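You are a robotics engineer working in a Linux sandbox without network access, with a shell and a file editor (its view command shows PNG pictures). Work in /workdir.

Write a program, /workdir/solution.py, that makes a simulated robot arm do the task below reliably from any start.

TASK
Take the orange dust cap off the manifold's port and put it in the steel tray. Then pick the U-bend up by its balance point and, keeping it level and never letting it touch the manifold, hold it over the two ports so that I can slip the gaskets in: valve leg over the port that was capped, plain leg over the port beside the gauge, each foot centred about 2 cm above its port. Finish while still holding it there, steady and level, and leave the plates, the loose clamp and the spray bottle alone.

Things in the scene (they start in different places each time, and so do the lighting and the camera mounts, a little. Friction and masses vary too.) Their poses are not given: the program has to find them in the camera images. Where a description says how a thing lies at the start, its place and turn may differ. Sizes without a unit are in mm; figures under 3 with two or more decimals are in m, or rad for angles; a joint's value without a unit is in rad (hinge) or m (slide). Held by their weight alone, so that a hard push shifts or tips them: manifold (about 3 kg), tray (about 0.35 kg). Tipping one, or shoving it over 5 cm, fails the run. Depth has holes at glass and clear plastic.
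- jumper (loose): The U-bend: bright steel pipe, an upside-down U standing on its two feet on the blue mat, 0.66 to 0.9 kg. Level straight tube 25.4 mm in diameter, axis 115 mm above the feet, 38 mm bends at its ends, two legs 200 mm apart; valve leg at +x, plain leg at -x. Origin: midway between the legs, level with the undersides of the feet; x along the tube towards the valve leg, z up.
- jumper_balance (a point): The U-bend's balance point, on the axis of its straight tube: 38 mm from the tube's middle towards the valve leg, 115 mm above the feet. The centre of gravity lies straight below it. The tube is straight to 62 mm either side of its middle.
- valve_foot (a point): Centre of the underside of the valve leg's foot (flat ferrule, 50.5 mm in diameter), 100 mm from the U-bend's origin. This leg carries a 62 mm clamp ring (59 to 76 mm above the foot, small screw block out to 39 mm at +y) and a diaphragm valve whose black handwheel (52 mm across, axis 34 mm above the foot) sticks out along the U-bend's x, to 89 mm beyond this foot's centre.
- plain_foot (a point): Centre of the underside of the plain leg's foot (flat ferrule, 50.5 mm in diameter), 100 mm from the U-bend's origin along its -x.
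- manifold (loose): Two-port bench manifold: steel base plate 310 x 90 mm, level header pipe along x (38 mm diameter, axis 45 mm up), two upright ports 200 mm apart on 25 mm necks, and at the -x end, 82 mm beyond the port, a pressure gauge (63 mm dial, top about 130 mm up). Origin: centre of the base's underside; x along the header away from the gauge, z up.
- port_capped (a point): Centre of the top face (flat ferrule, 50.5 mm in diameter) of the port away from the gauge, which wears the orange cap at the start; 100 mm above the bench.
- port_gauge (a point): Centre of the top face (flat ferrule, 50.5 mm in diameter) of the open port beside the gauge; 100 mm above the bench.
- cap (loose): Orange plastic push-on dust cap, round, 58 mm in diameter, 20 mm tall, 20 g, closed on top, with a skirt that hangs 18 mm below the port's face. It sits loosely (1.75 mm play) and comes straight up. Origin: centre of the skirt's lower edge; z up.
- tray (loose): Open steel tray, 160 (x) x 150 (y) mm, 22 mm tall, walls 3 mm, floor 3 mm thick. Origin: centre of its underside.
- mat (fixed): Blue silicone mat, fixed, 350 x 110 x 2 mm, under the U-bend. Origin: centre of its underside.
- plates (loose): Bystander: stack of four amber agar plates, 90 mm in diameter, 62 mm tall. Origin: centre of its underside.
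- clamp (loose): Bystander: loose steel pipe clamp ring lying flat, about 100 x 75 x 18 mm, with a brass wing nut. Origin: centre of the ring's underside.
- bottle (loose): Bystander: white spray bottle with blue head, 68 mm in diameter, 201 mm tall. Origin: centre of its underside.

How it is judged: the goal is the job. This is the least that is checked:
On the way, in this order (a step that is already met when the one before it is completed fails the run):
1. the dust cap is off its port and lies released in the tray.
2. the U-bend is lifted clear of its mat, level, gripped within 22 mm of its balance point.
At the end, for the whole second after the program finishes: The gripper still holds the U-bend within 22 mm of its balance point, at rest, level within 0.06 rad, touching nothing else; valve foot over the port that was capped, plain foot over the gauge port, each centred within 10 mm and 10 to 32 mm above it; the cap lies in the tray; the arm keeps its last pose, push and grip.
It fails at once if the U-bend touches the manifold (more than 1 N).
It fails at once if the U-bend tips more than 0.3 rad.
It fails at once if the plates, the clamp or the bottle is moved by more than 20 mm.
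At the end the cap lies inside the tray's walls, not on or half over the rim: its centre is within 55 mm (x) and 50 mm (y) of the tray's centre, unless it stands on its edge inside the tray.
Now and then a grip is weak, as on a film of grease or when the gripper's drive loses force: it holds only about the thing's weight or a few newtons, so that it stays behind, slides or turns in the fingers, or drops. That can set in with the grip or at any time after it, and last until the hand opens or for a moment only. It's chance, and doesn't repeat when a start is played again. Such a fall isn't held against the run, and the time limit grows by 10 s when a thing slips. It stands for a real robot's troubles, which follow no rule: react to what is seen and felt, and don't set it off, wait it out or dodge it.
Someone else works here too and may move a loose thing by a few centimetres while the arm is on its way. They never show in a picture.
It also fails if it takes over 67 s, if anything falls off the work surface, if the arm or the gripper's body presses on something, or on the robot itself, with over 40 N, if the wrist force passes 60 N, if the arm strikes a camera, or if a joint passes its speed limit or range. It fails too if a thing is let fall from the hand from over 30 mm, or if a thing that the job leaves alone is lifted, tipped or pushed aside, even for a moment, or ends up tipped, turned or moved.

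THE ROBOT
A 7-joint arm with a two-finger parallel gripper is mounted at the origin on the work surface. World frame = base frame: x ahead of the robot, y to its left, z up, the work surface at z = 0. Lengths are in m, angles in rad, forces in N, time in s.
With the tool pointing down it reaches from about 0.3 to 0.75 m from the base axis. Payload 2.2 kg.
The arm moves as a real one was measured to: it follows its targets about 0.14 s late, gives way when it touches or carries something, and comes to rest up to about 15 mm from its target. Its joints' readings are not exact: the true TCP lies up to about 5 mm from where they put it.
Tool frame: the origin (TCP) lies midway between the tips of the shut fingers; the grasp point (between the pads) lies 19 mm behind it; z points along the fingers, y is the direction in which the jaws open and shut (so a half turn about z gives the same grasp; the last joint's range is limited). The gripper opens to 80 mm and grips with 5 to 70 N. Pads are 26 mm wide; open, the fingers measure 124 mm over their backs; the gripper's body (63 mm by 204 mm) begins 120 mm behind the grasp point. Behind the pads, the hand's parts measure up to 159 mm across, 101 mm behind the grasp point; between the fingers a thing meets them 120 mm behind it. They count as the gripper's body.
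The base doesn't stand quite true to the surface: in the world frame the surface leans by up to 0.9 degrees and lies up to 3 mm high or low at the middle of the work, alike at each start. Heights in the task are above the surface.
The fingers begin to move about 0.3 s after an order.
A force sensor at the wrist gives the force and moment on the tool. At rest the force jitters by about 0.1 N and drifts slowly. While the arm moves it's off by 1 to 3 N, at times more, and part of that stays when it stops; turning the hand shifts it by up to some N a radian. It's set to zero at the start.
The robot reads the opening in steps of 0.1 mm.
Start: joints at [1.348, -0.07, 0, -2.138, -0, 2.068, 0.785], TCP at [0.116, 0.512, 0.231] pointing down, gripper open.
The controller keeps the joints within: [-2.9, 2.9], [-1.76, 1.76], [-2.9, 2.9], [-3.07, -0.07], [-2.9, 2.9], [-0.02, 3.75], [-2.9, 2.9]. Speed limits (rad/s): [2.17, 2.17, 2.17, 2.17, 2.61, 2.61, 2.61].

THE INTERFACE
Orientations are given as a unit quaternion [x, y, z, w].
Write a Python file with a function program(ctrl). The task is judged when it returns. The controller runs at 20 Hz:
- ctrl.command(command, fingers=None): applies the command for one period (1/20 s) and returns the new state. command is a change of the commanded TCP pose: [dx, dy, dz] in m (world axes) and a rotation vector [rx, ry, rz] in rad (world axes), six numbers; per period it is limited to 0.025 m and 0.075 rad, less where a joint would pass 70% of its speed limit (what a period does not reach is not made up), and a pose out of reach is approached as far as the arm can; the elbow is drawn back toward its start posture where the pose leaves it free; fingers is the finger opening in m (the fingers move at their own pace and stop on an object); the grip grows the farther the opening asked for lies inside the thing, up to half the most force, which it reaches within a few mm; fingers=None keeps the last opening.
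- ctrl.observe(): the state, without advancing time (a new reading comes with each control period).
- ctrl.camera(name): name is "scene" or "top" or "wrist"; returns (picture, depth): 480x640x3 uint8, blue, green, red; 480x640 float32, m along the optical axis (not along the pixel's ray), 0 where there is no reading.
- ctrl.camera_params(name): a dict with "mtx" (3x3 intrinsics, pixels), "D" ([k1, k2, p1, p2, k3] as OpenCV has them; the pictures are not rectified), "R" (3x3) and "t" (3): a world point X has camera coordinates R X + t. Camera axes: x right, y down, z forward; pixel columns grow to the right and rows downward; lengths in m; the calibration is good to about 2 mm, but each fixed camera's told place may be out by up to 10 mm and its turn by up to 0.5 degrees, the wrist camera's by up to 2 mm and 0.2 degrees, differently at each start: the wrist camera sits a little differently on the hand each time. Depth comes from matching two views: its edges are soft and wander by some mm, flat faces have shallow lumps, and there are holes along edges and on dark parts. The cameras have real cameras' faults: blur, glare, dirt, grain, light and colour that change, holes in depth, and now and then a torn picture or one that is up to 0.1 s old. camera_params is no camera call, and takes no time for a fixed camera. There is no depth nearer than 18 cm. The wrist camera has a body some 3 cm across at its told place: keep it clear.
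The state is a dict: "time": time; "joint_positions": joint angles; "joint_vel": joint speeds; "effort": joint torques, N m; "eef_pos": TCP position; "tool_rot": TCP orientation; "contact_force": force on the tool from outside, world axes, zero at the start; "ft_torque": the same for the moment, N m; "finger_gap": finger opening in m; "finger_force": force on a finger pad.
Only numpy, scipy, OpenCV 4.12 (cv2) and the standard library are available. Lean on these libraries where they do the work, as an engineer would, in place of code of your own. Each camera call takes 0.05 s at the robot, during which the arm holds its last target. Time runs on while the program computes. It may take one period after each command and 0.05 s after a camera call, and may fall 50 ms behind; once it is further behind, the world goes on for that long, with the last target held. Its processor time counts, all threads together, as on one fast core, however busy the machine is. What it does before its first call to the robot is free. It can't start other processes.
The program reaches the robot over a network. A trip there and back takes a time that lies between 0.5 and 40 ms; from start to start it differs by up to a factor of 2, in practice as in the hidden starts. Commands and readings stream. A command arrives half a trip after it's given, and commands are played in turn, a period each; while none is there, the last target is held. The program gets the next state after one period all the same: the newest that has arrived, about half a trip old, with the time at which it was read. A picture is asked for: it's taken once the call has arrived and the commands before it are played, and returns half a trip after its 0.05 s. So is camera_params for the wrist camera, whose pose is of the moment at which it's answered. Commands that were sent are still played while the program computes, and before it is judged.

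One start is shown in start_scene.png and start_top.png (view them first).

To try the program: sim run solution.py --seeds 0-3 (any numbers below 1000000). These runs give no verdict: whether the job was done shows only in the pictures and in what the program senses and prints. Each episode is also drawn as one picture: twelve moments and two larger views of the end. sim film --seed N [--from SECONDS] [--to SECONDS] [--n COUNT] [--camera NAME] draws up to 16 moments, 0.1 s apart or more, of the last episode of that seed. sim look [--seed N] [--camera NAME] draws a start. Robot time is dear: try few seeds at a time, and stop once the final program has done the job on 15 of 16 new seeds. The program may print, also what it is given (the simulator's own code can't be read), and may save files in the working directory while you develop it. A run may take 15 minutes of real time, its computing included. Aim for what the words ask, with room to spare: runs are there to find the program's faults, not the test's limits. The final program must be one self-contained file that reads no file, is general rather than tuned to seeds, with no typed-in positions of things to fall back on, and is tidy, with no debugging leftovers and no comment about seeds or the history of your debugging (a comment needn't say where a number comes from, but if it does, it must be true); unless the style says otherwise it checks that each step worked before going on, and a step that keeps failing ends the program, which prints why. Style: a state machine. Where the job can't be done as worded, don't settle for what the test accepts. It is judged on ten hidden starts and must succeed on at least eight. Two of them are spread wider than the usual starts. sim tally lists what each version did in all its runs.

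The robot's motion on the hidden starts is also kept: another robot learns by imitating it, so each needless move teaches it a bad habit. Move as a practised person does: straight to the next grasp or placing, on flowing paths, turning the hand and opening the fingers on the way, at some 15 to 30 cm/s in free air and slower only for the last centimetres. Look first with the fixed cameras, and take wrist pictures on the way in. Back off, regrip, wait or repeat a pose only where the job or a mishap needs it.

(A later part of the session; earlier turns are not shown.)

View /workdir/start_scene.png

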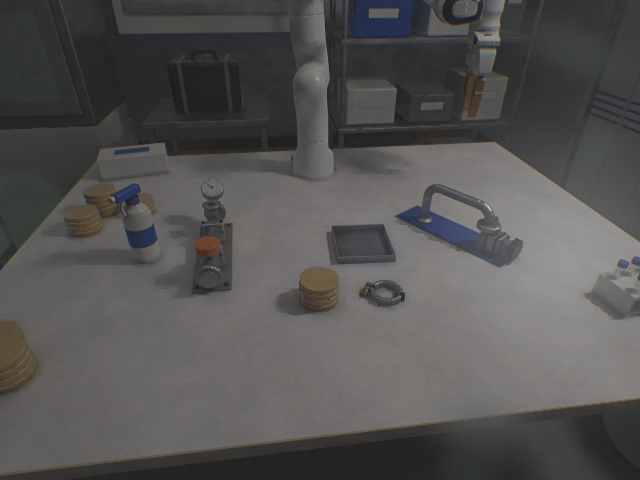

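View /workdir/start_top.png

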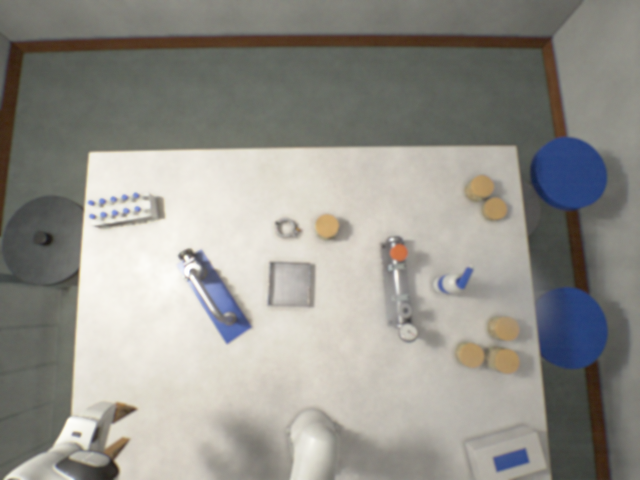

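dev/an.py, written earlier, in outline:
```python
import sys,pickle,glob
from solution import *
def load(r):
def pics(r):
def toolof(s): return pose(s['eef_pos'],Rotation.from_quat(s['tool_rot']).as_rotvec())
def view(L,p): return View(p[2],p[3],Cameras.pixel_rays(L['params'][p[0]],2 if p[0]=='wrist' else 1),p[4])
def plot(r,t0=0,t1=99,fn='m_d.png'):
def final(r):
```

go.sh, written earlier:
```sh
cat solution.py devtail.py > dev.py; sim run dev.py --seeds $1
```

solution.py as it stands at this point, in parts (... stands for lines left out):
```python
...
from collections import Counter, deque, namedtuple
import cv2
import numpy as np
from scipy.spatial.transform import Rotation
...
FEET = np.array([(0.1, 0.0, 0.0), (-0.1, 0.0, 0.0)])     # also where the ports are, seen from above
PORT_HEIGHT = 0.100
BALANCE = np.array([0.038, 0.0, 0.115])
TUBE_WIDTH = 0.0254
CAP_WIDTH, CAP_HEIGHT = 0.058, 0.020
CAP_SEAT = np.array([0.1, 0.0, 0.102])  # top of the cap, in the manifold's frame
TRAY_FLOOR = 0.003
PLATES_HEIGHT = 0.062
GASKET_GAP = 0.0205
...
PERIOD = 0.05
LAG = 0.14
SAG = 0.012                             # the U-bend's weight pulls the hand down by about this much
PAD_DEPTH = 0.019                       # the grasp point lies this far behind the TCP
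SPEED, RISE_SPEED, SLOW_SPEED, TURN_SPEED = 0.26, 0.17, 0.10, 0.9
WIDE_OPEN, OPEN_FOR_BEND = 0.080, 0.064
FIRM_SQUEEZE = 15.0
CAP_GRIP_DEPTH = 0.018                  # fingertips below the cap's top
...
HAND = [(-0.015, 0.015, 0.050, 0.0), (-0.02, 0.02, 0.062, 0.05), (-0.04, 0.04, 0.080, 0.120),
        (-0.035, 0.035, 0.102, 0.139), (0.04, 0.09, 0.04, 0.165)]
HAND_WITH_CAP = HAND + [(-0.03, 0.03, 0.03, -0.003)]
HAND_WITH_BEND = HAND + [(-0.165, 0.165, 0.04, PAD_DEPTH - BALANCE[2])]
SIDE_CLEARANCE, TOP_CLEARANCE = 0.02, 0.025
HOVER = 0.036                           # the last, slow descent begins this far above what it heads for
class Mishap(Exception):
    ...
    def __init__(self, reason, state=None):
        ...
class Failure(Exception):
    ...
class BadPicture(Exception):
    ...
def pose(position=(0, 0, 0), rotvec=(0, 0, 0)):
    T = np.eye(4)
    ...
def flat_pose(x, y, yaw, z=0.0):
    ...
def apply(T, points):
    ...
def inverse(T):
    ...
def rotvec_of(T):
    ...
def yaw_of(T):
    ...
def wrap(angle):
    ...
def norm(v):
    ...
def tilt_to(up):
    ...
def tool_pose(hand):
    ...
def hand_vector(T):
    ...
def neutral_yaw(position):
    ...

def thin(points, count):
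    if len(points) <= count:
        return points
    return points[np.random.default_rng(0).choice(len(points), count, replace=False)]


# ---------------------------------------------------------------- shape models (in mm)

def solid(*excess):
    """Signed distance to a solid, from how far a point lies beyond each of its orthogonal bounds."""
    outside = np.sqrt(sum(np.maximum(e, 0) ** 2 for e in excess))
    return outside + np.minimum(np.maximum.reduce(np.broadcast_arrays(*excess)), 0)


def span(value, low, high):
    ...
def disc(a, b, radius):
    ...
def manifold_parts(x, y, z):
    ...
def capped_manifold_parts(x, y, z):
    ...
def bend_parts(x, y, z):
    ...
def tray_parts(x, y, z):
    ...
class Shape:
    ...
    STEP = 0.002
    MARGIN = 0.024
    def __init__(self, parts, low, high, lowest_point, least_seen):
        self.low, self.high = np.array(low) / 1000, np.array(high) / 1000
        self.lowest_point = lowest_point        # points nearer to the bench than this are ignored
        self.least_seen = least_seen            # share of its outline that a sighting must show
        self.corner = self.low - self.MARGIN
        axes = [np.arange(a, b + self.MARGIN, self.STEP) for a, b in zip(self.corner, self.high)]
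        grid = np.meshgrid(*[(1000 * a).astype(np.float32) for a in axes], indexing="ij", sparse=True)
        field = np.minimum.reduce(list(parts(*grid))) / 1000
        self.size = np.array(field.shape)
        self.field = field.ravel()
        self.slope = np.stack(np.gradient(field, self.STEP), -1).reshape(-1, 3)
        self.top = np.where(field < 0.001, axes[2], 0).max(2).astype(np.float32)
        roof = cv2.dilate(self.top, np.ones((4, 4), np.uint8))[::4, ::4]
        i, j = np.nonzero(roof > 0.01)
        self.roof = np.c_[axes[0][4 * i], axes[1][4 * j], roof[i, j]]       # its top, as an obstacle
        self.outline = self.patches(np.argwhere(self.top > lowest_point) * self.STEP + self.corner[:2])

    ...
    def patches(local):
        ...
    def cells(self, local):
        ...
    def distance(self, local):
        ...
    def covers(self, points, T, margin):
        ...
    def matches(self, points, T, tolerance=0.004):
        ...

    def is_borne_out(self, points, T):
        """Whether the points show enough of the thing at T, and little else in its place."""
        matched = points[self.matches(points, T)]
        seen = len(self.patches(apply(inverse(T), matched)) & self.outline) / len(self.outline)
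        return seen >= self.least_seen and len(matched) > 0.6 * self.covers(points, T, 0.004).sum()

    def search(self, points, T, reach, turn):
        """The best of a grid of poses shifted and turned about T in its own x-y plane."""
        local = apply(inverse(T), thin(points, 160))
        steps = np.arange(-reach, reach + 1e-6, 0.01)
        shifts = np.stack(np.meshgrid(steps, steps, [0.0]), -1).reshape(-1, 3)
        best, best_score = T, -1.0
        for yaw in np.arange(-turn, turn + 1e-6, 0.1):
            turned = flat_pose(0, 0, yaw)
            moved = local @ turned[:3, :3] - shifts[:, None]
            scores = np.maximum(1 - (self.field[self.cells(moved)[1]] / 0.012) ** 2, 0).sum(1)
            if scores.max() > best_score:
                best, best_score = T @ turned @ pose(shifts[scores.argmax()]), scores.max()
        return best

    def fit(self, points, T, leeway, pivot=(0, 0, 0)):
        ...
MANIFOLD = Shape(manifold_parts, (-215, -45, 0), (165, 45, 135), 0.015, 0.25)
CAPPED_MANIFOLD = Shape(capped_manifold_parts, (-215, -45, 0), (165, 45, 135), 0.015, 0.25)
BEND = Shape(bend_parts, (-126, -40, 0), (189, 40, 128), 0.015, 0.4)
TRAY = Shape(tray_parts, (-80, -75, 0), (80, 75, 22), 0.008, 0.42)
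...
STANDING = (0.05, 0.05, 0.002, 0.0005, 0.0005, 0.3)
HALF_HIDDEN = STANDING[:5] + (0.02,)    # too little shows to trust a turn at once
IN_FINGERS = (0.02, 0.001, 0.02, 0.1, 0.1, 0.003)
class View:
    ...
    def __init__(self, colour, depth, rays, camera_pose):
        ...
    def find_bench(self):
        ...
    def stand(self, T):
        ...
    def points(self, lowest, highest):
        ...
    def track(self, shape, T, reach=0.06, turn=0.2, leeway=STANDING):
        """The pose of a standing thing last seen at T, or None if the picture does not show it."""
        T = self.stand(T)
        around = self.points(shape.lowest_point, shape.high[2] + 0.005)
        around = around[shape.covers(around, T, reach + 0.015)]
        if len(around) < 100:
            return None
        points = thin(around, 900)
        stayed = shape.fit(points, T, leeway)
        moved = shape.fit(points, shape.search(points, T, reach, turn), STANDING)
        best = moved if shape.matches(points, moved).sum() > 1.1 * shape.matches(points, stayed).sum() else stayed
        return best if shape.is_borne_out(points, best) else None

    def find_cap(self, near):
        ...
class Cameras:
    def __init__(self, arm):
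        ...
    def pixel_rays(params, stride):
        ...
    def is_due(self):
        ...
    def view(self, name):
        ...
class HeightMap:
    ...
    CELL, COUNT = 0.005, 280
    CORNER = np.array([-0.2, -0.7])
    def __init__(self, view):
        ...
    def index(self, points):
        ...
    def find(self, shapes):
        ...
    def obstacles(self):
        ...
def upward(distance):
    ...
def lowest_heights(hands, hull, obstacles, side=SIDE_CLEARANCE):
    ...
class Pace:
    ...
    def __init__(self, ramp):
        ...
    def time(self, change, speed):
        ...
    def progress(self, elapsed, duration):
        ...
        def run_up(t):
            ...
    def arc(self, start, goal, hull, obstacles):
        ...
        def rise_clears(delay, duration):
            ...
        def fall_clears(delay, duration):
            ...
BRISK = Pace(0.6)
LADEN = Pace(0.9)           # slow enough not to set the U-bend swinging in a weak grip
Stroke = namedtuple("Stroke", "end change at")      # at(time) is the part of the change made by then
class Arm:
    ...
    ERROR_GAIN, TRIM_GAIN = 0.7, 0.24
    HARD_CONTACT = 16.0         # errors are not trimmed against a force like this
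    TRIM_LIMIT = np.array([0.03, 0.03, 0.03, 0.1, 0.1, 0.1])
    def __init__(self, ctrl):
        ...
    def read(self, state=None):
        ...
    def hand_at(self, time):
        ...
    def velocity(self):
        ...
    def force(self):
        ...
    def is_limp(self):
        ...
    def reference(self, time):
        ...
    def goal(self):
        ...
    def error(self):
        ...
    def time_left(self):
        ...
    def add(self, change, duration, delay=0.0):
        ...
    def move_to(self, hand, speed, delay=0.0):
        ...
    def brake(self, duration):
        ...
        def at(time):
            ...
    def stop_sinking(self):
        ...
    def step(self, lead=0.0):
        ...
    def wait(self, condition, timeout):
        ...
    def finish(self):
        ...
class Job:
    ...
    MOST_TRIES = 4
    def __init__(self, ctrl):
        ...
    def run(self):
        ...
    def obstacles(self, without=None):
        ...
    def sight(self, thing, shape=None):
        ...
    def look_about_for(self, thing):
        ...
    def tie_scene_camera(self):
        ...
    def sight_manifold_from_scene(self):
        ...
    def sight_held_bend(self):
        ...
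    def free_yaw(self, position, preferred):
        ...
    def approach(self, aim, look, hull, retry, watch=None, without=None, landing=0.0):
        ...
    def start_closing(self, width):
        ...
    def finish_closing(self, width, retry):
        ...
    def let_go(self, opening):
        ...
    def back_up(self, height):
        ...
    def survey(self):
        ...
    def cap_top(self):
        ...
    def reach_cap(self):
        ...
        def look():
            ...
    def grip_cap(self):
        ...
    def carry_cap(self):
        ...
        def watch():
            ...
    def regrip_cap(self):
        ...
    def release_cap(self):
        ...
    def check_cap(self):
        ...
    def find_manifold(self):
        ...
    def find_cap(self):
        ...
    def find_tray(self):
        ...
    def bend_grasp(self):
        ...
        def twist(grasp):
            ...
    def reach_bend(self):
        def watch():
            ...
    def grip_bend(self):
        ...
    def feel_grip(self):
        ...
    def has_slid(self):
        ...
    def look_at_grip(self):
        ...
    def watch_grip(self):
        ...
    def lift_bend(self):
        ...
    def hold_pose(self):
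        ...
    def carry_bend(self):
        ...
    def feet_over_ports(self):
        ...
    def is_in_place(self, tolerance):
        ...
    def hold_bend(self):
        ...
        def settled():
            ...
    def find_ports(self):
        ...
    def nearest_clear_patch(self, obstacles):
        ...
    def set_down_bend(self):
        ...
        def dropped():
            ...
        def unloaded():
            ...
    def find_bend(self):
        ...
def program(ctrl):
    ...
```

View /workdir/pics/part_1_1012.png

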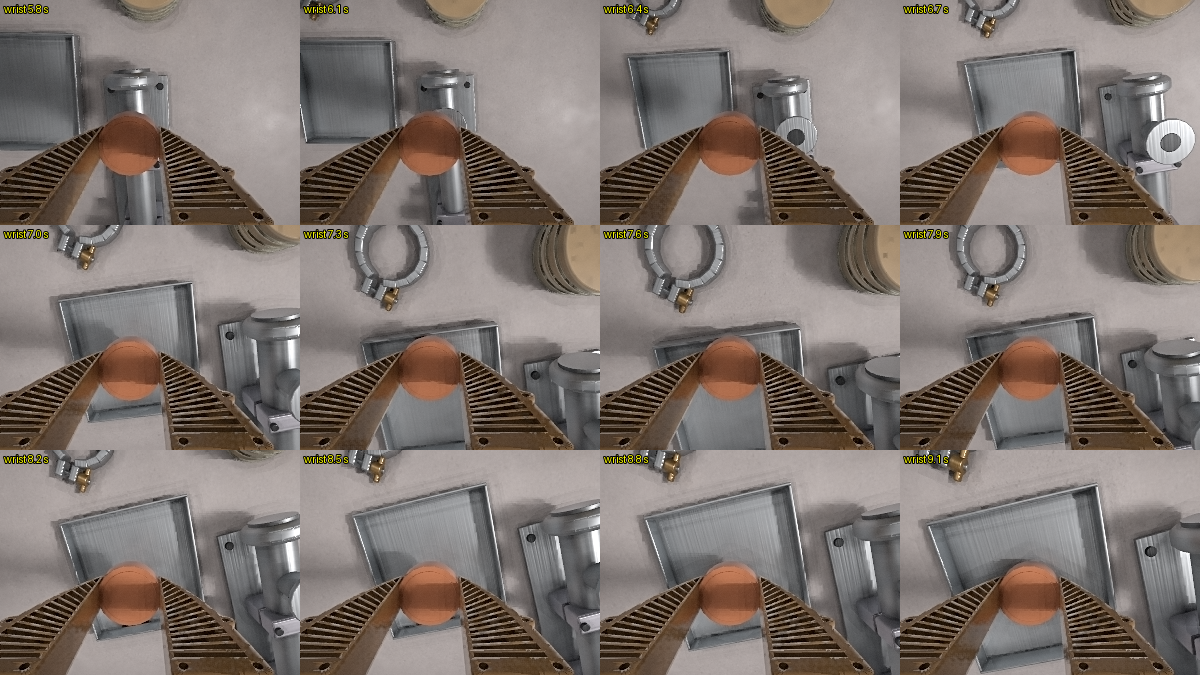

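```bash
cd /workdir; mv dev/{an.py,devtail.py,go.sh,runs} .; sh go.sh 1012-1012; grep "sight T" runs/r025/ev.txt
cat > t11.py <<'E'
from an import *
import os,time
np.set_printoptions(precision=2,suppress=True,linewidth=200)
rng=np.random.default_rng(1);res={};tm=[]
for r in range(26):
    L=load(r);tt={}
    for e in L['ev']:
        if '==' in e: tt.setdefault(e.split()[-1],float(e.split()[0]))
    ts=[e.split() for e in L['ev'] if 'sight T True' in e];Tf=np.array(ts[-1][4:6],float)
    tgood=min(float(e[0]) for e in ts if norm(np.array(e[4:6],float)-Tf)<8)-.01
    if r==25: tgood=0
    for p in pics(r):
        if p[0]=='top' or p[4] is None: continue
        t=p[1]['time'];v=view(L,p);w=p[0]=='wrist'
        for n,sh,ok in (('M',CAPPED_MANIFOLD if w else MANIFOLD,(t<tt['grip_cap'] or not w) and r not in(22,)),('U',BEND,w and tt.get('reach_bend')<t<tt['grip_bend'] and r not in (16,18,20,23)),('T',TRAY,w and max(tgood,tt['carry_cap'])<t<tt.get('release_cap',0) and 'find_cap' not in tt)):
            if not ok: continue
            T0=L['places'][n]
            if not w: T0=inverse(L['s2a'])@T0
            for k in ((0,.4,1,1,1,1) if n=='T' else (0,1)):
                t0=time.process_time();T=v.track(sh,T0@flat_pose(*(rng.uniform(-.04,.04,2)*k),rng.uniform(-.1,.1)*k),leeway=STANDING if w else HALF_HIDDEN);tm.append(time.process_time()-t0)
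                res.setdefault((n,p[0]),[]).append((np.nan if T is None else norm(T[:2,3]-T0[:2,3])*1e3,0 if T is None else abs(wrap(yaw_of(T)-yaw_of(T0))),r,t,k))
for k,a in res.items():
    a=np.array(a);bad=(a[:,0]>(26 if k[1]=='wrist' else 8))|(a[:,1]>.09);print(k,len(a),'unseen',np.isnan(a[:,0]).sum(),'bad',bad.sum(),'med',np.nanmedian(a[:,0]));print(a[bad][:14])
print(np.percentile(tm,[50,95]))
E
OPENBLAS_NUM_THREADS=1 python3 t11.py
```

```text
seed 1012: ran (19.79 s, 0.23 s of it while the program computed)
  peaks (forces smoothed over 0.04 s; joint_speed as a share of its limit): {'wrist_N': 8.79, 'joint_speed': 0.33}
  printed:
    7.0 s, carry_cap: the thing has just moved
    Holding the U-bend: feet 20 and 19 mm above the ports, at most 1.7 mm off centre.
    runs/r025 end 18.075
seed 1012 drawn, picture: /workdir/pics/film_56_1012.png
1 run
 5.71 sight T True  597.0   23.4   -2.5 r[-0.002  0.011  0.145] hand [ 593. -130.   97.] v [-7. -2. 94.]
 6.07 sight T True  596.8   24.2   -3.6 r[-0.004  0.01   0.145] hand [ 594. -104.  132.] v [ 20. 126.  53.]
 6.38 sight T True  652.6   35.5   -2.5 r[-0.009  0.008  0.162] hand [597. -28. 123.] v [ -3. 270. -47.]
 6.70 sight T True  651.5   33.1   -3.6 r[-0.011  0.007  0.147] hand [598.  23.  79.] v [  12.  104. -173.]
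 7.02 sight T True  599.7   24.9   -4.0 r[-0.012  0.016  0.147] hand [635.  28.  47.] v [177.  16. -50.]
 7.22 sight T False  599.7   24.9   -4.0 r[-0.012  0.016  0.147] hand [653.  31.  33.] v [ 61.  10. -76.]
 7.54 sight T False  599.7   24.9   -4.0 r[-0.012  0.016  0.147] hand [655.  29.  34.] v [ 7. -4. 56.]
 7.86 sight T True  596.5   24.8   -4.0 r[-0.012  0.014  0.139] hand [616.  27.  61.] v [-185.   -8.   66.]
 8.17 sight T True  597.9   25.1   -4.0 r[-0.013  0.011  0.142] hand [592.  26.  57.] v [-32.  -2. -41.]
 8.48 sight T True  597.7   25.1   -4.2 r[-0.013  0.015  0.142] hand [593.  27.  44.] v [  9.   0. -53.]
 8.80 sight T True  598.8   24.9   -4.2 r[-0.016  0.029  0.143] hand [595.  26.  14.] v [  14.   -2. -101.]
('M', 'wrist') 296 unseen 1 bad 0 med 1.2455920330451953
[]
('M', 'scene') 560 unseen 11 bad 0 med 0.8225601775848004
[]
('T', 'wrist') 636 unseen 38 bad 14 med 0.7885483534876319
[[29.2   0.   22.    7.08  1.  ]
 [29.21  0.   22.    7.39  1.  ]
 [30.69  0.   22.    7.39  1.  ]
 [54.04  0.02 25.    6.38  0.  ]
 [54.7   0.01 25.    6.38  0.4 ]
 [52.2   0.01 25.    6.38  1.  ]
 [53.64  0.02 25.    6.38  1.  ]
 [53.66  0.01 25.    6.38  1.  ]
 [53.58  0.02 25.    6.38  1.  ]
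 [53.04  0.   25.    6.7   0.  ]
 [54.7   0.   25.    6.7   0.4 ]
 [49.12  0.   25.    6.7   1.  ]
 [55.47  0.02 25.    6.7   1.  ]
 [55.17  0.   25.    6.7   1.  ]]
('U', 'wrist') 314 unseen 82 bad 0 med 0.9118985195172757
[]
[0.02 0.03]
```

```bash
cd /workdir; python3 - <<'E'
s=open('solution.py').read()
def rep(a,b):
    global s
    assert s.count(a)==1,(s.count(a),a); s=s.replace(a,b)
rep("""        self.top = np.where""","""        # A point speaks for a pose if it lies near the surface, and against it if it lies where the thing is hollow.
        within = solid(*[span(a / 1000, *bounds) for a, *bounds in zip(grid, self.low, self.high)]) <= 0
        self.votes = np.maximum(1 - (field / 0.012) ** 2, np.where(within, -1, 0)).astype(np.float32).ravel()
        self.top = np.where""")
rep("""    def search(self, points, T, reach, turn):""","""    def merit(self, points, T):
        return self.votes[self.cells(apply(inverse(T), points))[1]].sum()

    def search(self, points, T, reach, turn):""")
rep("thin(points, 160))","thin(points, 180))")
rep("np.maximum(1 - (self.field[self.cells(moved)[1]] / 0.012) ** 2, 0).sum(1)","self.votes[self.cells(moved)[1]].sum(1)")
rep("""        moved = shape.fit(points, shape.search(points, T, reach, turn), STANDING)
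        best = moved if shape.matches(points, moved).sum() > 1.1 * shape.matches(points, stayed).sum() else stayed
""","""        voters = spread_evenly(thin(around, 3000))      # or a thick neighbour would outvote a thin wall
        moved = shape.fit(points, shape.search(voters, T, reach, turn), STANDING)
        best = moved if shape.merit(voters, moved) > 1.1 * shape.merit(voters, stayed) else stayed
""")
rep("""

# ---------------------------------------------------------------- shape models""","""

def spread_evenly(points, cell=0.015):
    \"\"\"One point from each occupied square of the bench.\"\"\"
    return points[np.unique(np.floor(points[:, :2] / cell) @ (1000, 1), return_index=True)[1]]


# ---------------------------------------------------------------- shape models""")
open('solution.py','w').write(s)
E
awk 'length>120' solution.py; OPENBLAS_NUM_THREADS=1 python3 t11.py
```

```text
('M', 'wrist') 296 unseen 1 bad 0 med 1.3253406925029974
[]
('M', 'scene') 560 unseen 18 bad 4 med 0.8424844955883134
[[ 9.63  0.01  9.   16.43  1.  ]
 [ 8.96  0.07 14.   18.85  1.  ]
 [ 7.8   0.1  18.   27.88  1.  ]
 [ 8.46  0.07 23.   24.69  1.  ]]
('T', 'wrist') 636 unseen 25 bad 0 med 0.821069961704677
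[]
('U', 'wrist') 314 unseen 82 bad 0 med 0.9732013671196315
[]
[0.02 0.02]
```

```bash
cd /workdir; cp solution.py s_a.py; sed -i 's/spread_evenly(points, cell=0.015)/spread_evenly(points, cell=0.012)/; s/One point from each occupied square of the bench/One point from each occupied cube of space/; s/np.floor(points\[:, :2\] \/ cell) @ (1000, 1)/np.floor(points \/ cell) @ (1e6, 1e3, 1)/' solution.py; OPENBLAS_NUM_THREADS=1 python3 t11.py; cp solution.py s_b.py
python3 - <<'E'
s=open('solution.py').read()
s=s.replace("""self.low, self.high)]) <= 0
""","""self.low, self.high)]) <= 0
        within &= axes[2] < PORT_HEIGHT         # higher up, the U-bend may hang over it
""")
open('solution.py','w').write(s)
E
OPENBLAS_NUM_THREADS=1 python3 t11.py
```

```text
('M', 'wrist') 296 unseen 1 bad 0 med 1.2743771166995492
[]
('M', 'scene') 560 unseen 12 bad 1 med 0.8444159932363482
[[ 8.46  0.07 23.   24.69  1.  ]]
('T', 'wrist') 636 unseen 28 bad 1 med 0.8165624328313948
[[28.64  0.   22.    7.39  1.  ]]
('U', 'wrist') 314 unseen 82 bad 0 med 0.9732013671196315
[]
[0.02 0.03]
('M', 'wrist') 296 unseen 1 bad 0 med 1.2570726763892213
[]
('M', 'scene') 560 unseen 12 bad 0 med 0.8444159932363482
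[]
('T', 'wrist') 636 unseen 28 bad 1 med 0.8165624328313948
[[28.64  0.   22.    7.39  1.  ]]
('U', 'wrist') 314 unseen 82 bad 0 med 0.9732013671196315
[]
[0.02 0.03]
```

```bash
cd /workdir; mv an.py devtail.py dev.py go.sh runs t11.py s_a.py s_b.py dev/; rm -rf __pycache__; sim run solution.py --seeds 1012-1012 | grep -v drawn; sim run solution.py --seeds 2000-2015 | grep -v drawn; python3 - <<'E'
import cv2,glob,numpy as np
fs=sorted(glob.glob('pics/film_*_20??.png'),key=lambda f:f[-8:])
ims=[cv2.resize(cv2.imread(f)[675:],None,fx=.55,fy=.55,interpolation=cv2.INTER_AREA) for f in fs];ims+=[0*ims[0]]*2
cv2.imwrite('dev/m_end.png',np.vstack([np.hstack(ims[i:i+3]) for i in range(0,18,3)]))
E
sim tally | tail -1; awk 'length>120' solution.py
```

View /workdir/dev/m_end.png

```text
seed 1012: ran (17.63 s, 0.12 s of it while the program computed)
  peaks (forces smoothed over 0.04 s; joint_speed as a share of its limit): {'wrist_N': 8.97, 'joint_speed': 0.31}
  printed:
    Holding the U-bend: feet 19 and 19 mm above the ports, at most 2.3 mm off centre.
1 run
seed 2000: ran (18.67 s, 0.18 s of it while the program computed)
  peaks (forces smoothed over 0.04 s; joint_speed as a share of its limit): {'wrist_N': 8.76, 'joint_speed': 0.4}; upsets: ['tray was moved 18 mm at 2.3 s']
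  printed:
    Holding the U-bend: feet 20 and 20 mm above the ports, at most 1.9 mm off centre.
seed 2001: ran (19.38 s, 0.14 s of it while the program computed)
  peaks (forces smoothed over 0.04 s; joint_speed as a share of its limit): {'wrist_N': 9.76, 'joint_speed': 0.44}
  printed:
    Holding the U-bend: feet 20 and 20 mm above the ports, at most 1.4 mm off centre.
seed 2002: ran (18.95 s, 0.33 s of it while the program computed)
  peaks (forces smoothed over 0.04 s; joint_speed as a share of its limit): {'wrist_N': 7.75, 'joint_speed': 0.45}
  printed:
    Holding the U-bend: feet 19 and 19 mm above the ports, at most 1.7 mm off centre.
seed 2003: ran (19.2 s, 0.15 s of it while the program computed)
  peaks (forces smoothed over 0.04 s; joint_speed as a share of its limit): {'wrist_N': 8.14, 'joint_speed': 0.43}
  printed:
    Holding the U-bend: feet 20 and 20 mm above the ports, at most 1.4 mm off centre.
seed 2004: ran (18.72 s, 0.15 s of it while the program computed)
  peaks (forces smoothed over 0.04 s; joint_speed as a share of its limit): {'wrist_N': 9.47, 'joint_speed': 0.4}; upsets: ['tray was moved 35 mm at 6.8 s']
  printed:
    Holding the U-bend: feet 20 and 19 mm above the ports, at most 1.4 mm off centre.
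seed 2005: ran (19.61 s, 0.22 s of it while the program computed)
  peaks (forces smoothed over 0.04 s; joint_speed as a share of its limit): {'wrist_N': 7.66, 'joint_speed': 0.4}; upsets: ['tray was moved 27 mm at 7.5 s']
  printed:
    Holding the U-bend: feet 19 and 18 mm above the ports, at most 2.8 mm off centre.
seed 2006: ran (18.77 s, 0.21 s of it while the program computed)
  peaks (forces smoothed over 0.04 s; joint_speed as a share of its limit): {'wrist_N': 9.08, 'joint_speed': 0.37}; upsets: ['tray was moved 24 mm at 2.7 s']
  printed:
    Holding the U-bend: feet 20 and 19 mm above the ports, at most 3.4 mm off centre.
seed 2007: ran (18.77 s, 0.28 s of it while the program computed)
  peaks (forces smoothed over 0.04 s; joint_speed as a share of its limit): {'wrist_N': 9.53, 'joint_speed': 0.4}; upsets: ['tray was moved 34 mm at 3.2 s']
  printed:
    Holding the U-bend: feet 20 and 19 mm above the ports, at most 1.7 mm off centre.
seed 2008: ran (17.59 s, 0.14 s of it while the program computed)
  peaks (forces smoothed over 0.04 s; joint_speed as a share of its limit): {'wrist_N': 8.02, 'joint_speed': 0.34}
  printed:
    Holding the U-bend: feet 20 and 21 mm above the ports, at most 1.7 mm off centre.
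seed 2009: ran (18.47 s, 0.16 s of it while the program computed)
  peaks (forces smoothed over 0.04 s; joint_speed as a share of its limit): {'wrist_N': 8.18, 'joint_speed': 0.38}; upsets: ['tray was moved 31 mm at 2.9 s']
  printed:
    Holding the U-bend: feet 20 and 19 mm above the ports, at most 1.1 mm off centre.
seed 2010: ran (18.24 s, 0.14 s of it while the program computed)
  peaks (forces smoothed over 0.04 s; joint_speed as a share of its limit): {'wrist_N': 8.01, 'joint_speed': 0.43}
  printed:
    Holding the U-bend: feet 19 and 20 mm above the ports, at most 1.6 mm off centre.
seed 2011: ran (21.46 s, 0.23 s of it while the program computed)
  peaks (forces smoothed over 0.04 s; joint_speed as a share of its limit): {'wrist_N': 10.1, 'joint_speed': 0.42}; upsets: ['tray was moved 30 mm at 7.6 s']
  printed:
    Holding the U-bend: feet 21 and 21 mm above the ports, at most 1.5 mm off centre.
seed 2012: ran (25.68 s, 0.17 s of it while the program computed)
  peaks (forces smoothed over 0.04 s; joint_speed as a share of its limit): {'wrist_N': 9.22, 'joint_speed': 0.4}
  printed:
    6.3 s, carry_cap: the grip has gone limp
    8.0 s, carry_cap: the grip has gone limp
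    9.7 s, carry_cap: the grip has gone limp
    Holding the U-bend: feet 20 and 20 mm above the ports, at most 0.8 mm off centre.
seed 2013: ran (17.74 s, 0.17 s of it while the program computed)
  peaks (forces smoothed over 0.04 s; joint_speed as a share of its limit): {'wrist_N': 8.97, 'joint_speed': 0.43}; upsets: ['tray was moved 24 mm at 3.0 s']
  printed:
    Holding the U-bend: feet 21 and 20 mm above the ports, at most 1.1 mm off centre.
seed 2014: ran (17.55 s, 0.16 s of it while the program computed)
  peaks (forces smoothed over 0.04 s; joint_speed as a share of its limit): {'wrist_N': 9.83, 'joint_speed': 0.37}; upsets: ['tray was moved 28 mm at 2.8 s']
  printed:
    Holding the U-bend: feet 21 and 21 mm above the ports, at most 1.9 mm off centre.
seed 2015: ran (24.12 s, 0.18 s of it while the program computed)
  peaks (forces smoothed over 0.04 s; joint_speed as a share of its limit): {'wrist_N': 9.39, 'joint_speed': 0.44}; upsets: ['tray was moved 31 mm at 2.7 s']
  printed:
    13.5 s, lift_bend: the U-bend is sliding or turning in the fingers
    Holding the U-bend: feet 21 and 20 mm above the ports, at most 2.7 mm off centre.
16 run
version 13, solution.py as it stands: 17 runs, on seeds 1012,2000-2015; peak wrist force 10 N, highest fall 6 mm, largest shift of a thing to be left alone 0 mm
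```

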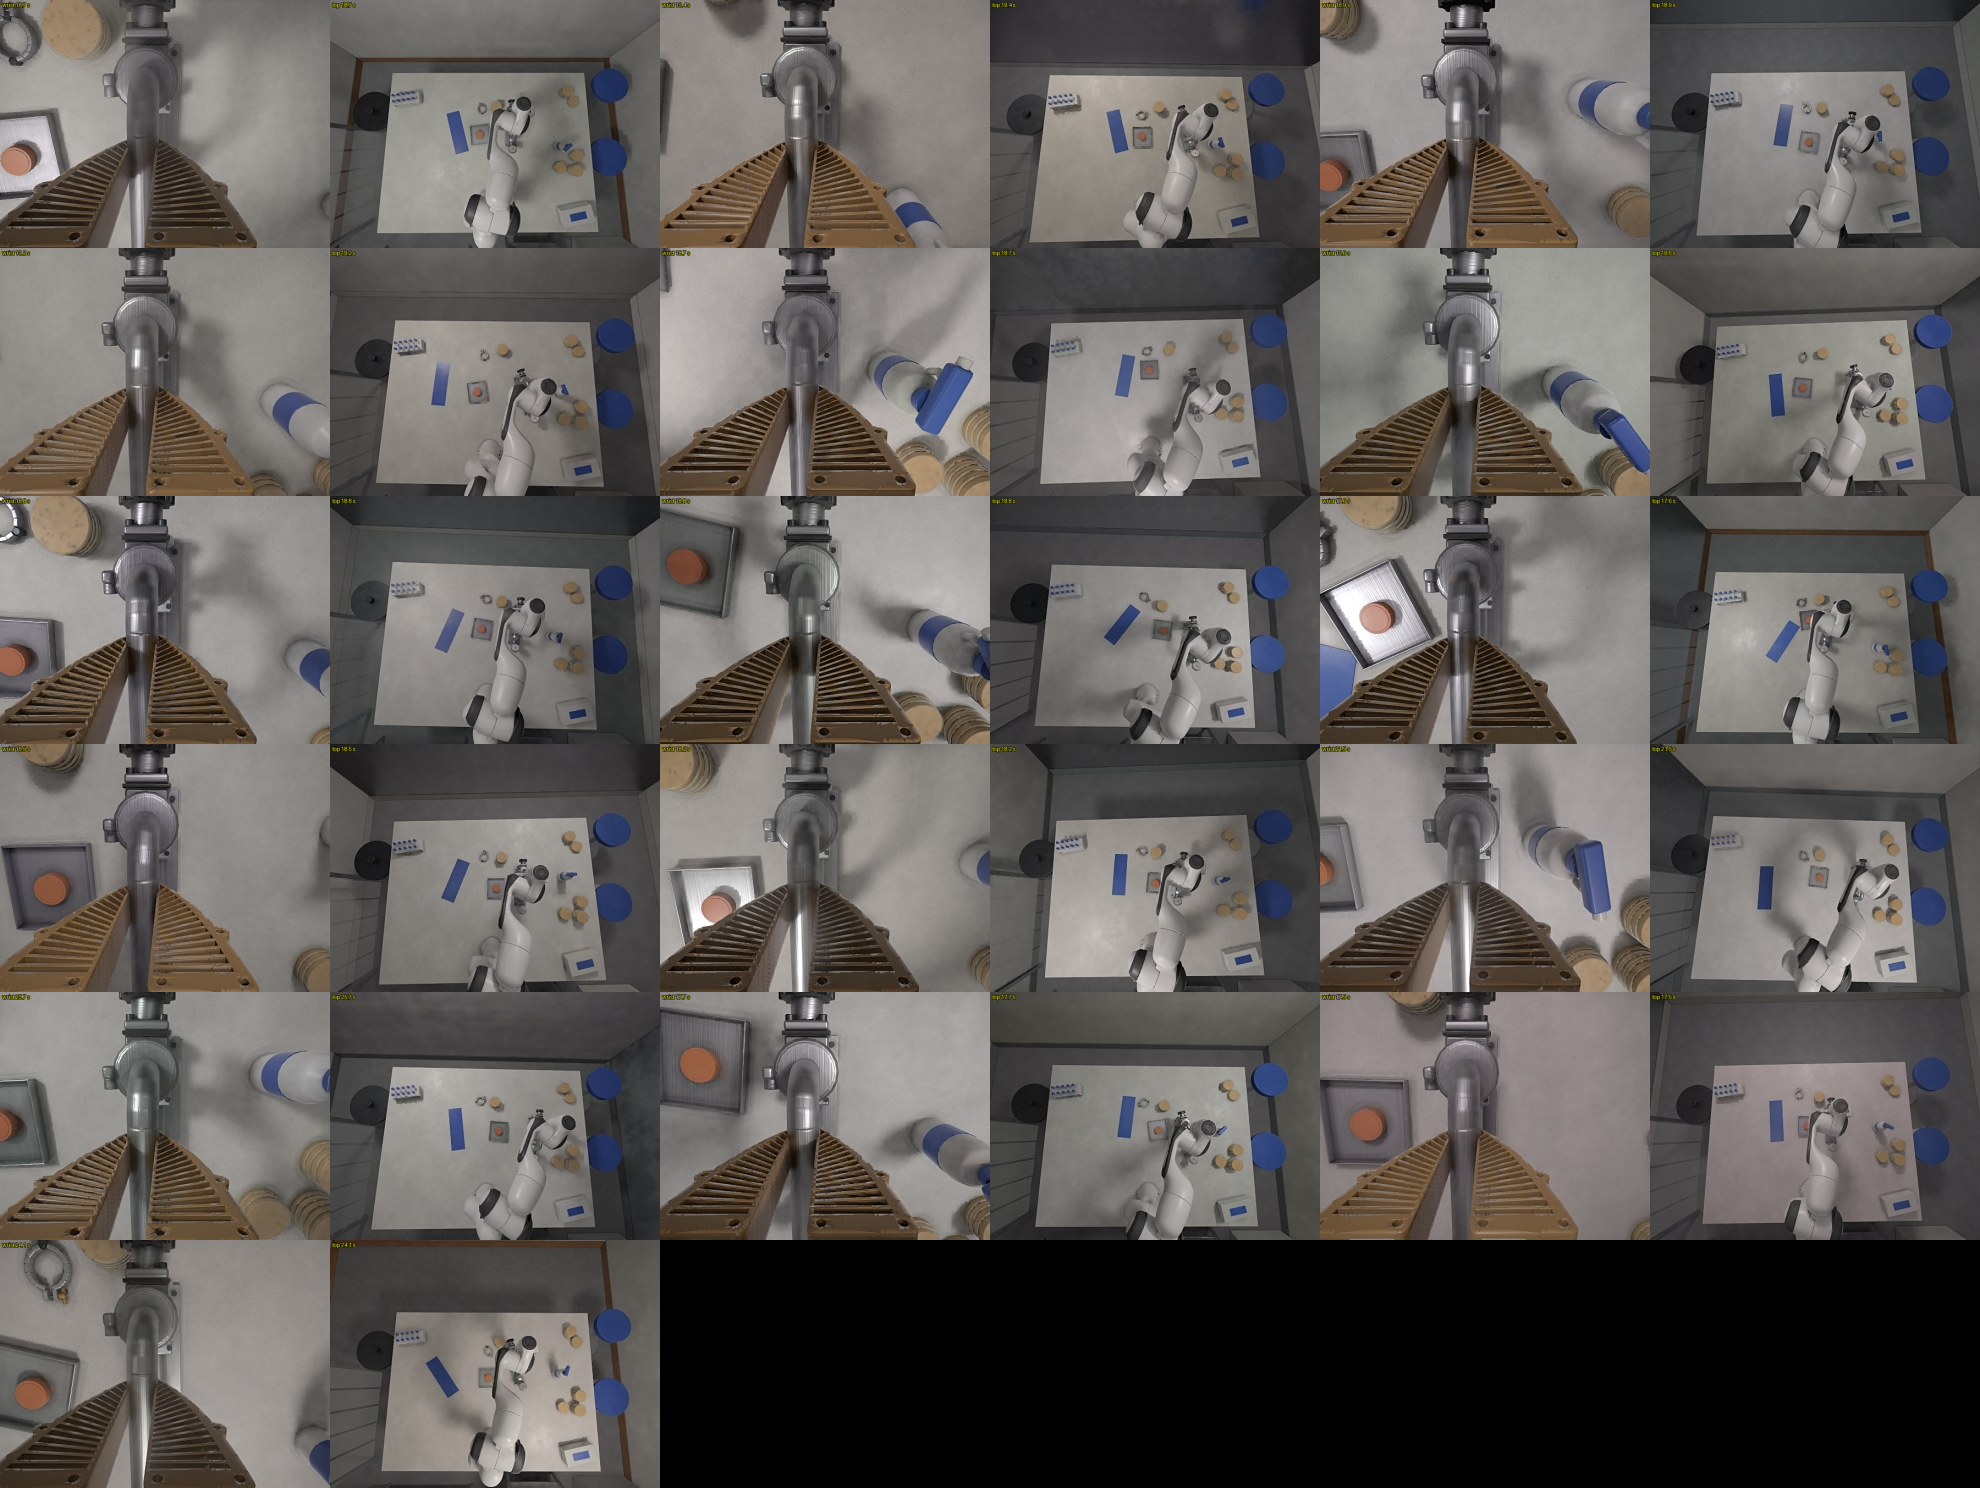

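```bash
cd /workdir; mv dev/{an.py,devtail.py,go.sh,runs} .; sh go.sh 2012-2012; python3 - <<'E'
from an import *
np.set_printoptions(precision=1,suppress=True,linewidth=200)
for r in range(27):
    L=load(r);t0=[float(e.split()[0]) for e in L['ev'] if 'carry_cap' in e][0];t1=[float(e.split()[0]) for e in L['ev'] if 'release_cap' in e or 'find_cap' in e or 'regrip' in e][0]
    q=np.array([(l[0]['finger_force'],l[0]['finger_gap']*1e3) for l in L['log'] if t0-.01<=l[0]['time']<=t1+.01]);print(r,q[:8,0],'min',q[:,0].min().round(1),'gap',q[0,1].round(1),q[:,1].min().round(1))
E
```

```text
seed 2012: ran (20.87 s, 0.18 s of it while the program computed)
  peaks (forces smoothed over 0.04 s; joint_speed as a share of its limit): {'wrist_N': 9.34, 'joint_speed': 0.4}
  printed:
    Holding the U-bend: feet 19 and 20 mm above the ports, at most 1.0 mm off centre.
    runs/r026 end 19.2
seed 2012 drawn, picture: /workdir/pics/film_74_2012.png
1 run
0 [35.2 35.  35.  35.  35.  35.  35.  35. ] min 35.0 gap 55.0 55.0
1 [35. 35. 35. 35. 35. 35. 35. 35.] min 35.0 gap 55.3 55.3
2 [35. 35. 35. 35. 35. 35. 35. 35.] min 35.0 gap 55.4 55.4
3 [35.  35.  35.  26.5 10.4  8.7  8.5  8.5] min 8.5 gap 55.4 54.6
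4 [35.1 35.  35.  35.  35.  35.  35.  35. ] min 35.0 gap 55.1 55.1
5 [35. 35. 35. 35. 35. 35. 35. 35.] min 19.5 gap 55.2 53.6
6 [35.3 35.  35.  35.  35.  35.  35.  35. ] min 35.0 gap 54.9 54.9
7 [35.5 35.  35.  35.  35.  35.  35.  35. ] min 35.0 gap 54.8 54.8
8 [35.  35.  35.  35.5  5.9  2.6  2.2  2.2] min 0.0 gap 55.4 47.9
9 [35. 35. 35. 35. 35. 35. 35. 35.] min 35.0 gap 54.3 54.3
10 [35. 35. 35. 35. 35. 35. 35. 35.] min 35.0 gap 55.2 55.2
11 [35.3 35.  35.  35.  35.  35.  35.  35. ] min 35.0 gap 54.9 54.9
12 [35. 35. 35. 35. 35. 35. 35. 35.] min 35.0 gap 55.4 55.4
13 [35. 35. 35. 35. 35. 35. 35. 35.] min 0.0 gap 54.9 49.6
14 [28.9 35.  35.  35.  35.  35.  35.  35. ] min 28.9 gap 54.5 54.4
15 [35. 35. 35. 35. 35. 35. 35. 35.] min 35.0 gap 55.3 55.3
16 [27. 35. 35. 35. 35. 35. 35. 35.] min 27.0 gap 54.5 54.3
17 [26.9 35.  35.  35.  35.  35.  35.  35. ] min 0.0 gap 54.5 49.6
18 [35. 35. 35. 35. 35. 35. 35. 35.] min 35.0 gap 55.4 55.4
19 [35. 35. 35. 35. 35. 35. 35.  7.] min 2.8 gap 55.2 55.2
20 [35. 35. 35. 35. 35. 35. 35. 35.] min 35.0 gap 54.7 54.7
21 [35. 35. 35. 35. 35. 35. 35. 35.] min 0.0 gap 55.4 49.0
22 [30.3 35.  35.  35.  35.  35.  35.  35. ] min 30.3 gap 54.5 54.4
23 [35. 35. 35. 35. 35. 35. 35. 35.] min 35.0 gap 55.3 55.3
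24 [35. 35. 35. 35. 35. 35. 35. 35.] min 35.0 gap 54.5 54.5
25 [35. 35. 35. 35. 35. 35. 35. 35.] min 35.0 gap 54.4 54.4
26 [34.3 35.  35.  35.  35.  35.  35.  35. ] min 34.3 gap 54.6 54.6
```

```bash
cd /workdir; mv an.py devtail.py dev.py go.sh runs dev/; rm -rf __pycache__; sim tally | grep "as it stands"; ls; wc -l solution.py
```

```text
version 13, solution.py as it stands: 17 runs, on seeds 1012,2000-2015; peak wrist force 10 N, highest fall 6 mm, largest shift of a thing to be left alone 0 mm
dev
pics
solution.py
start_scene.png
start_top.png
1152 solution.py
```

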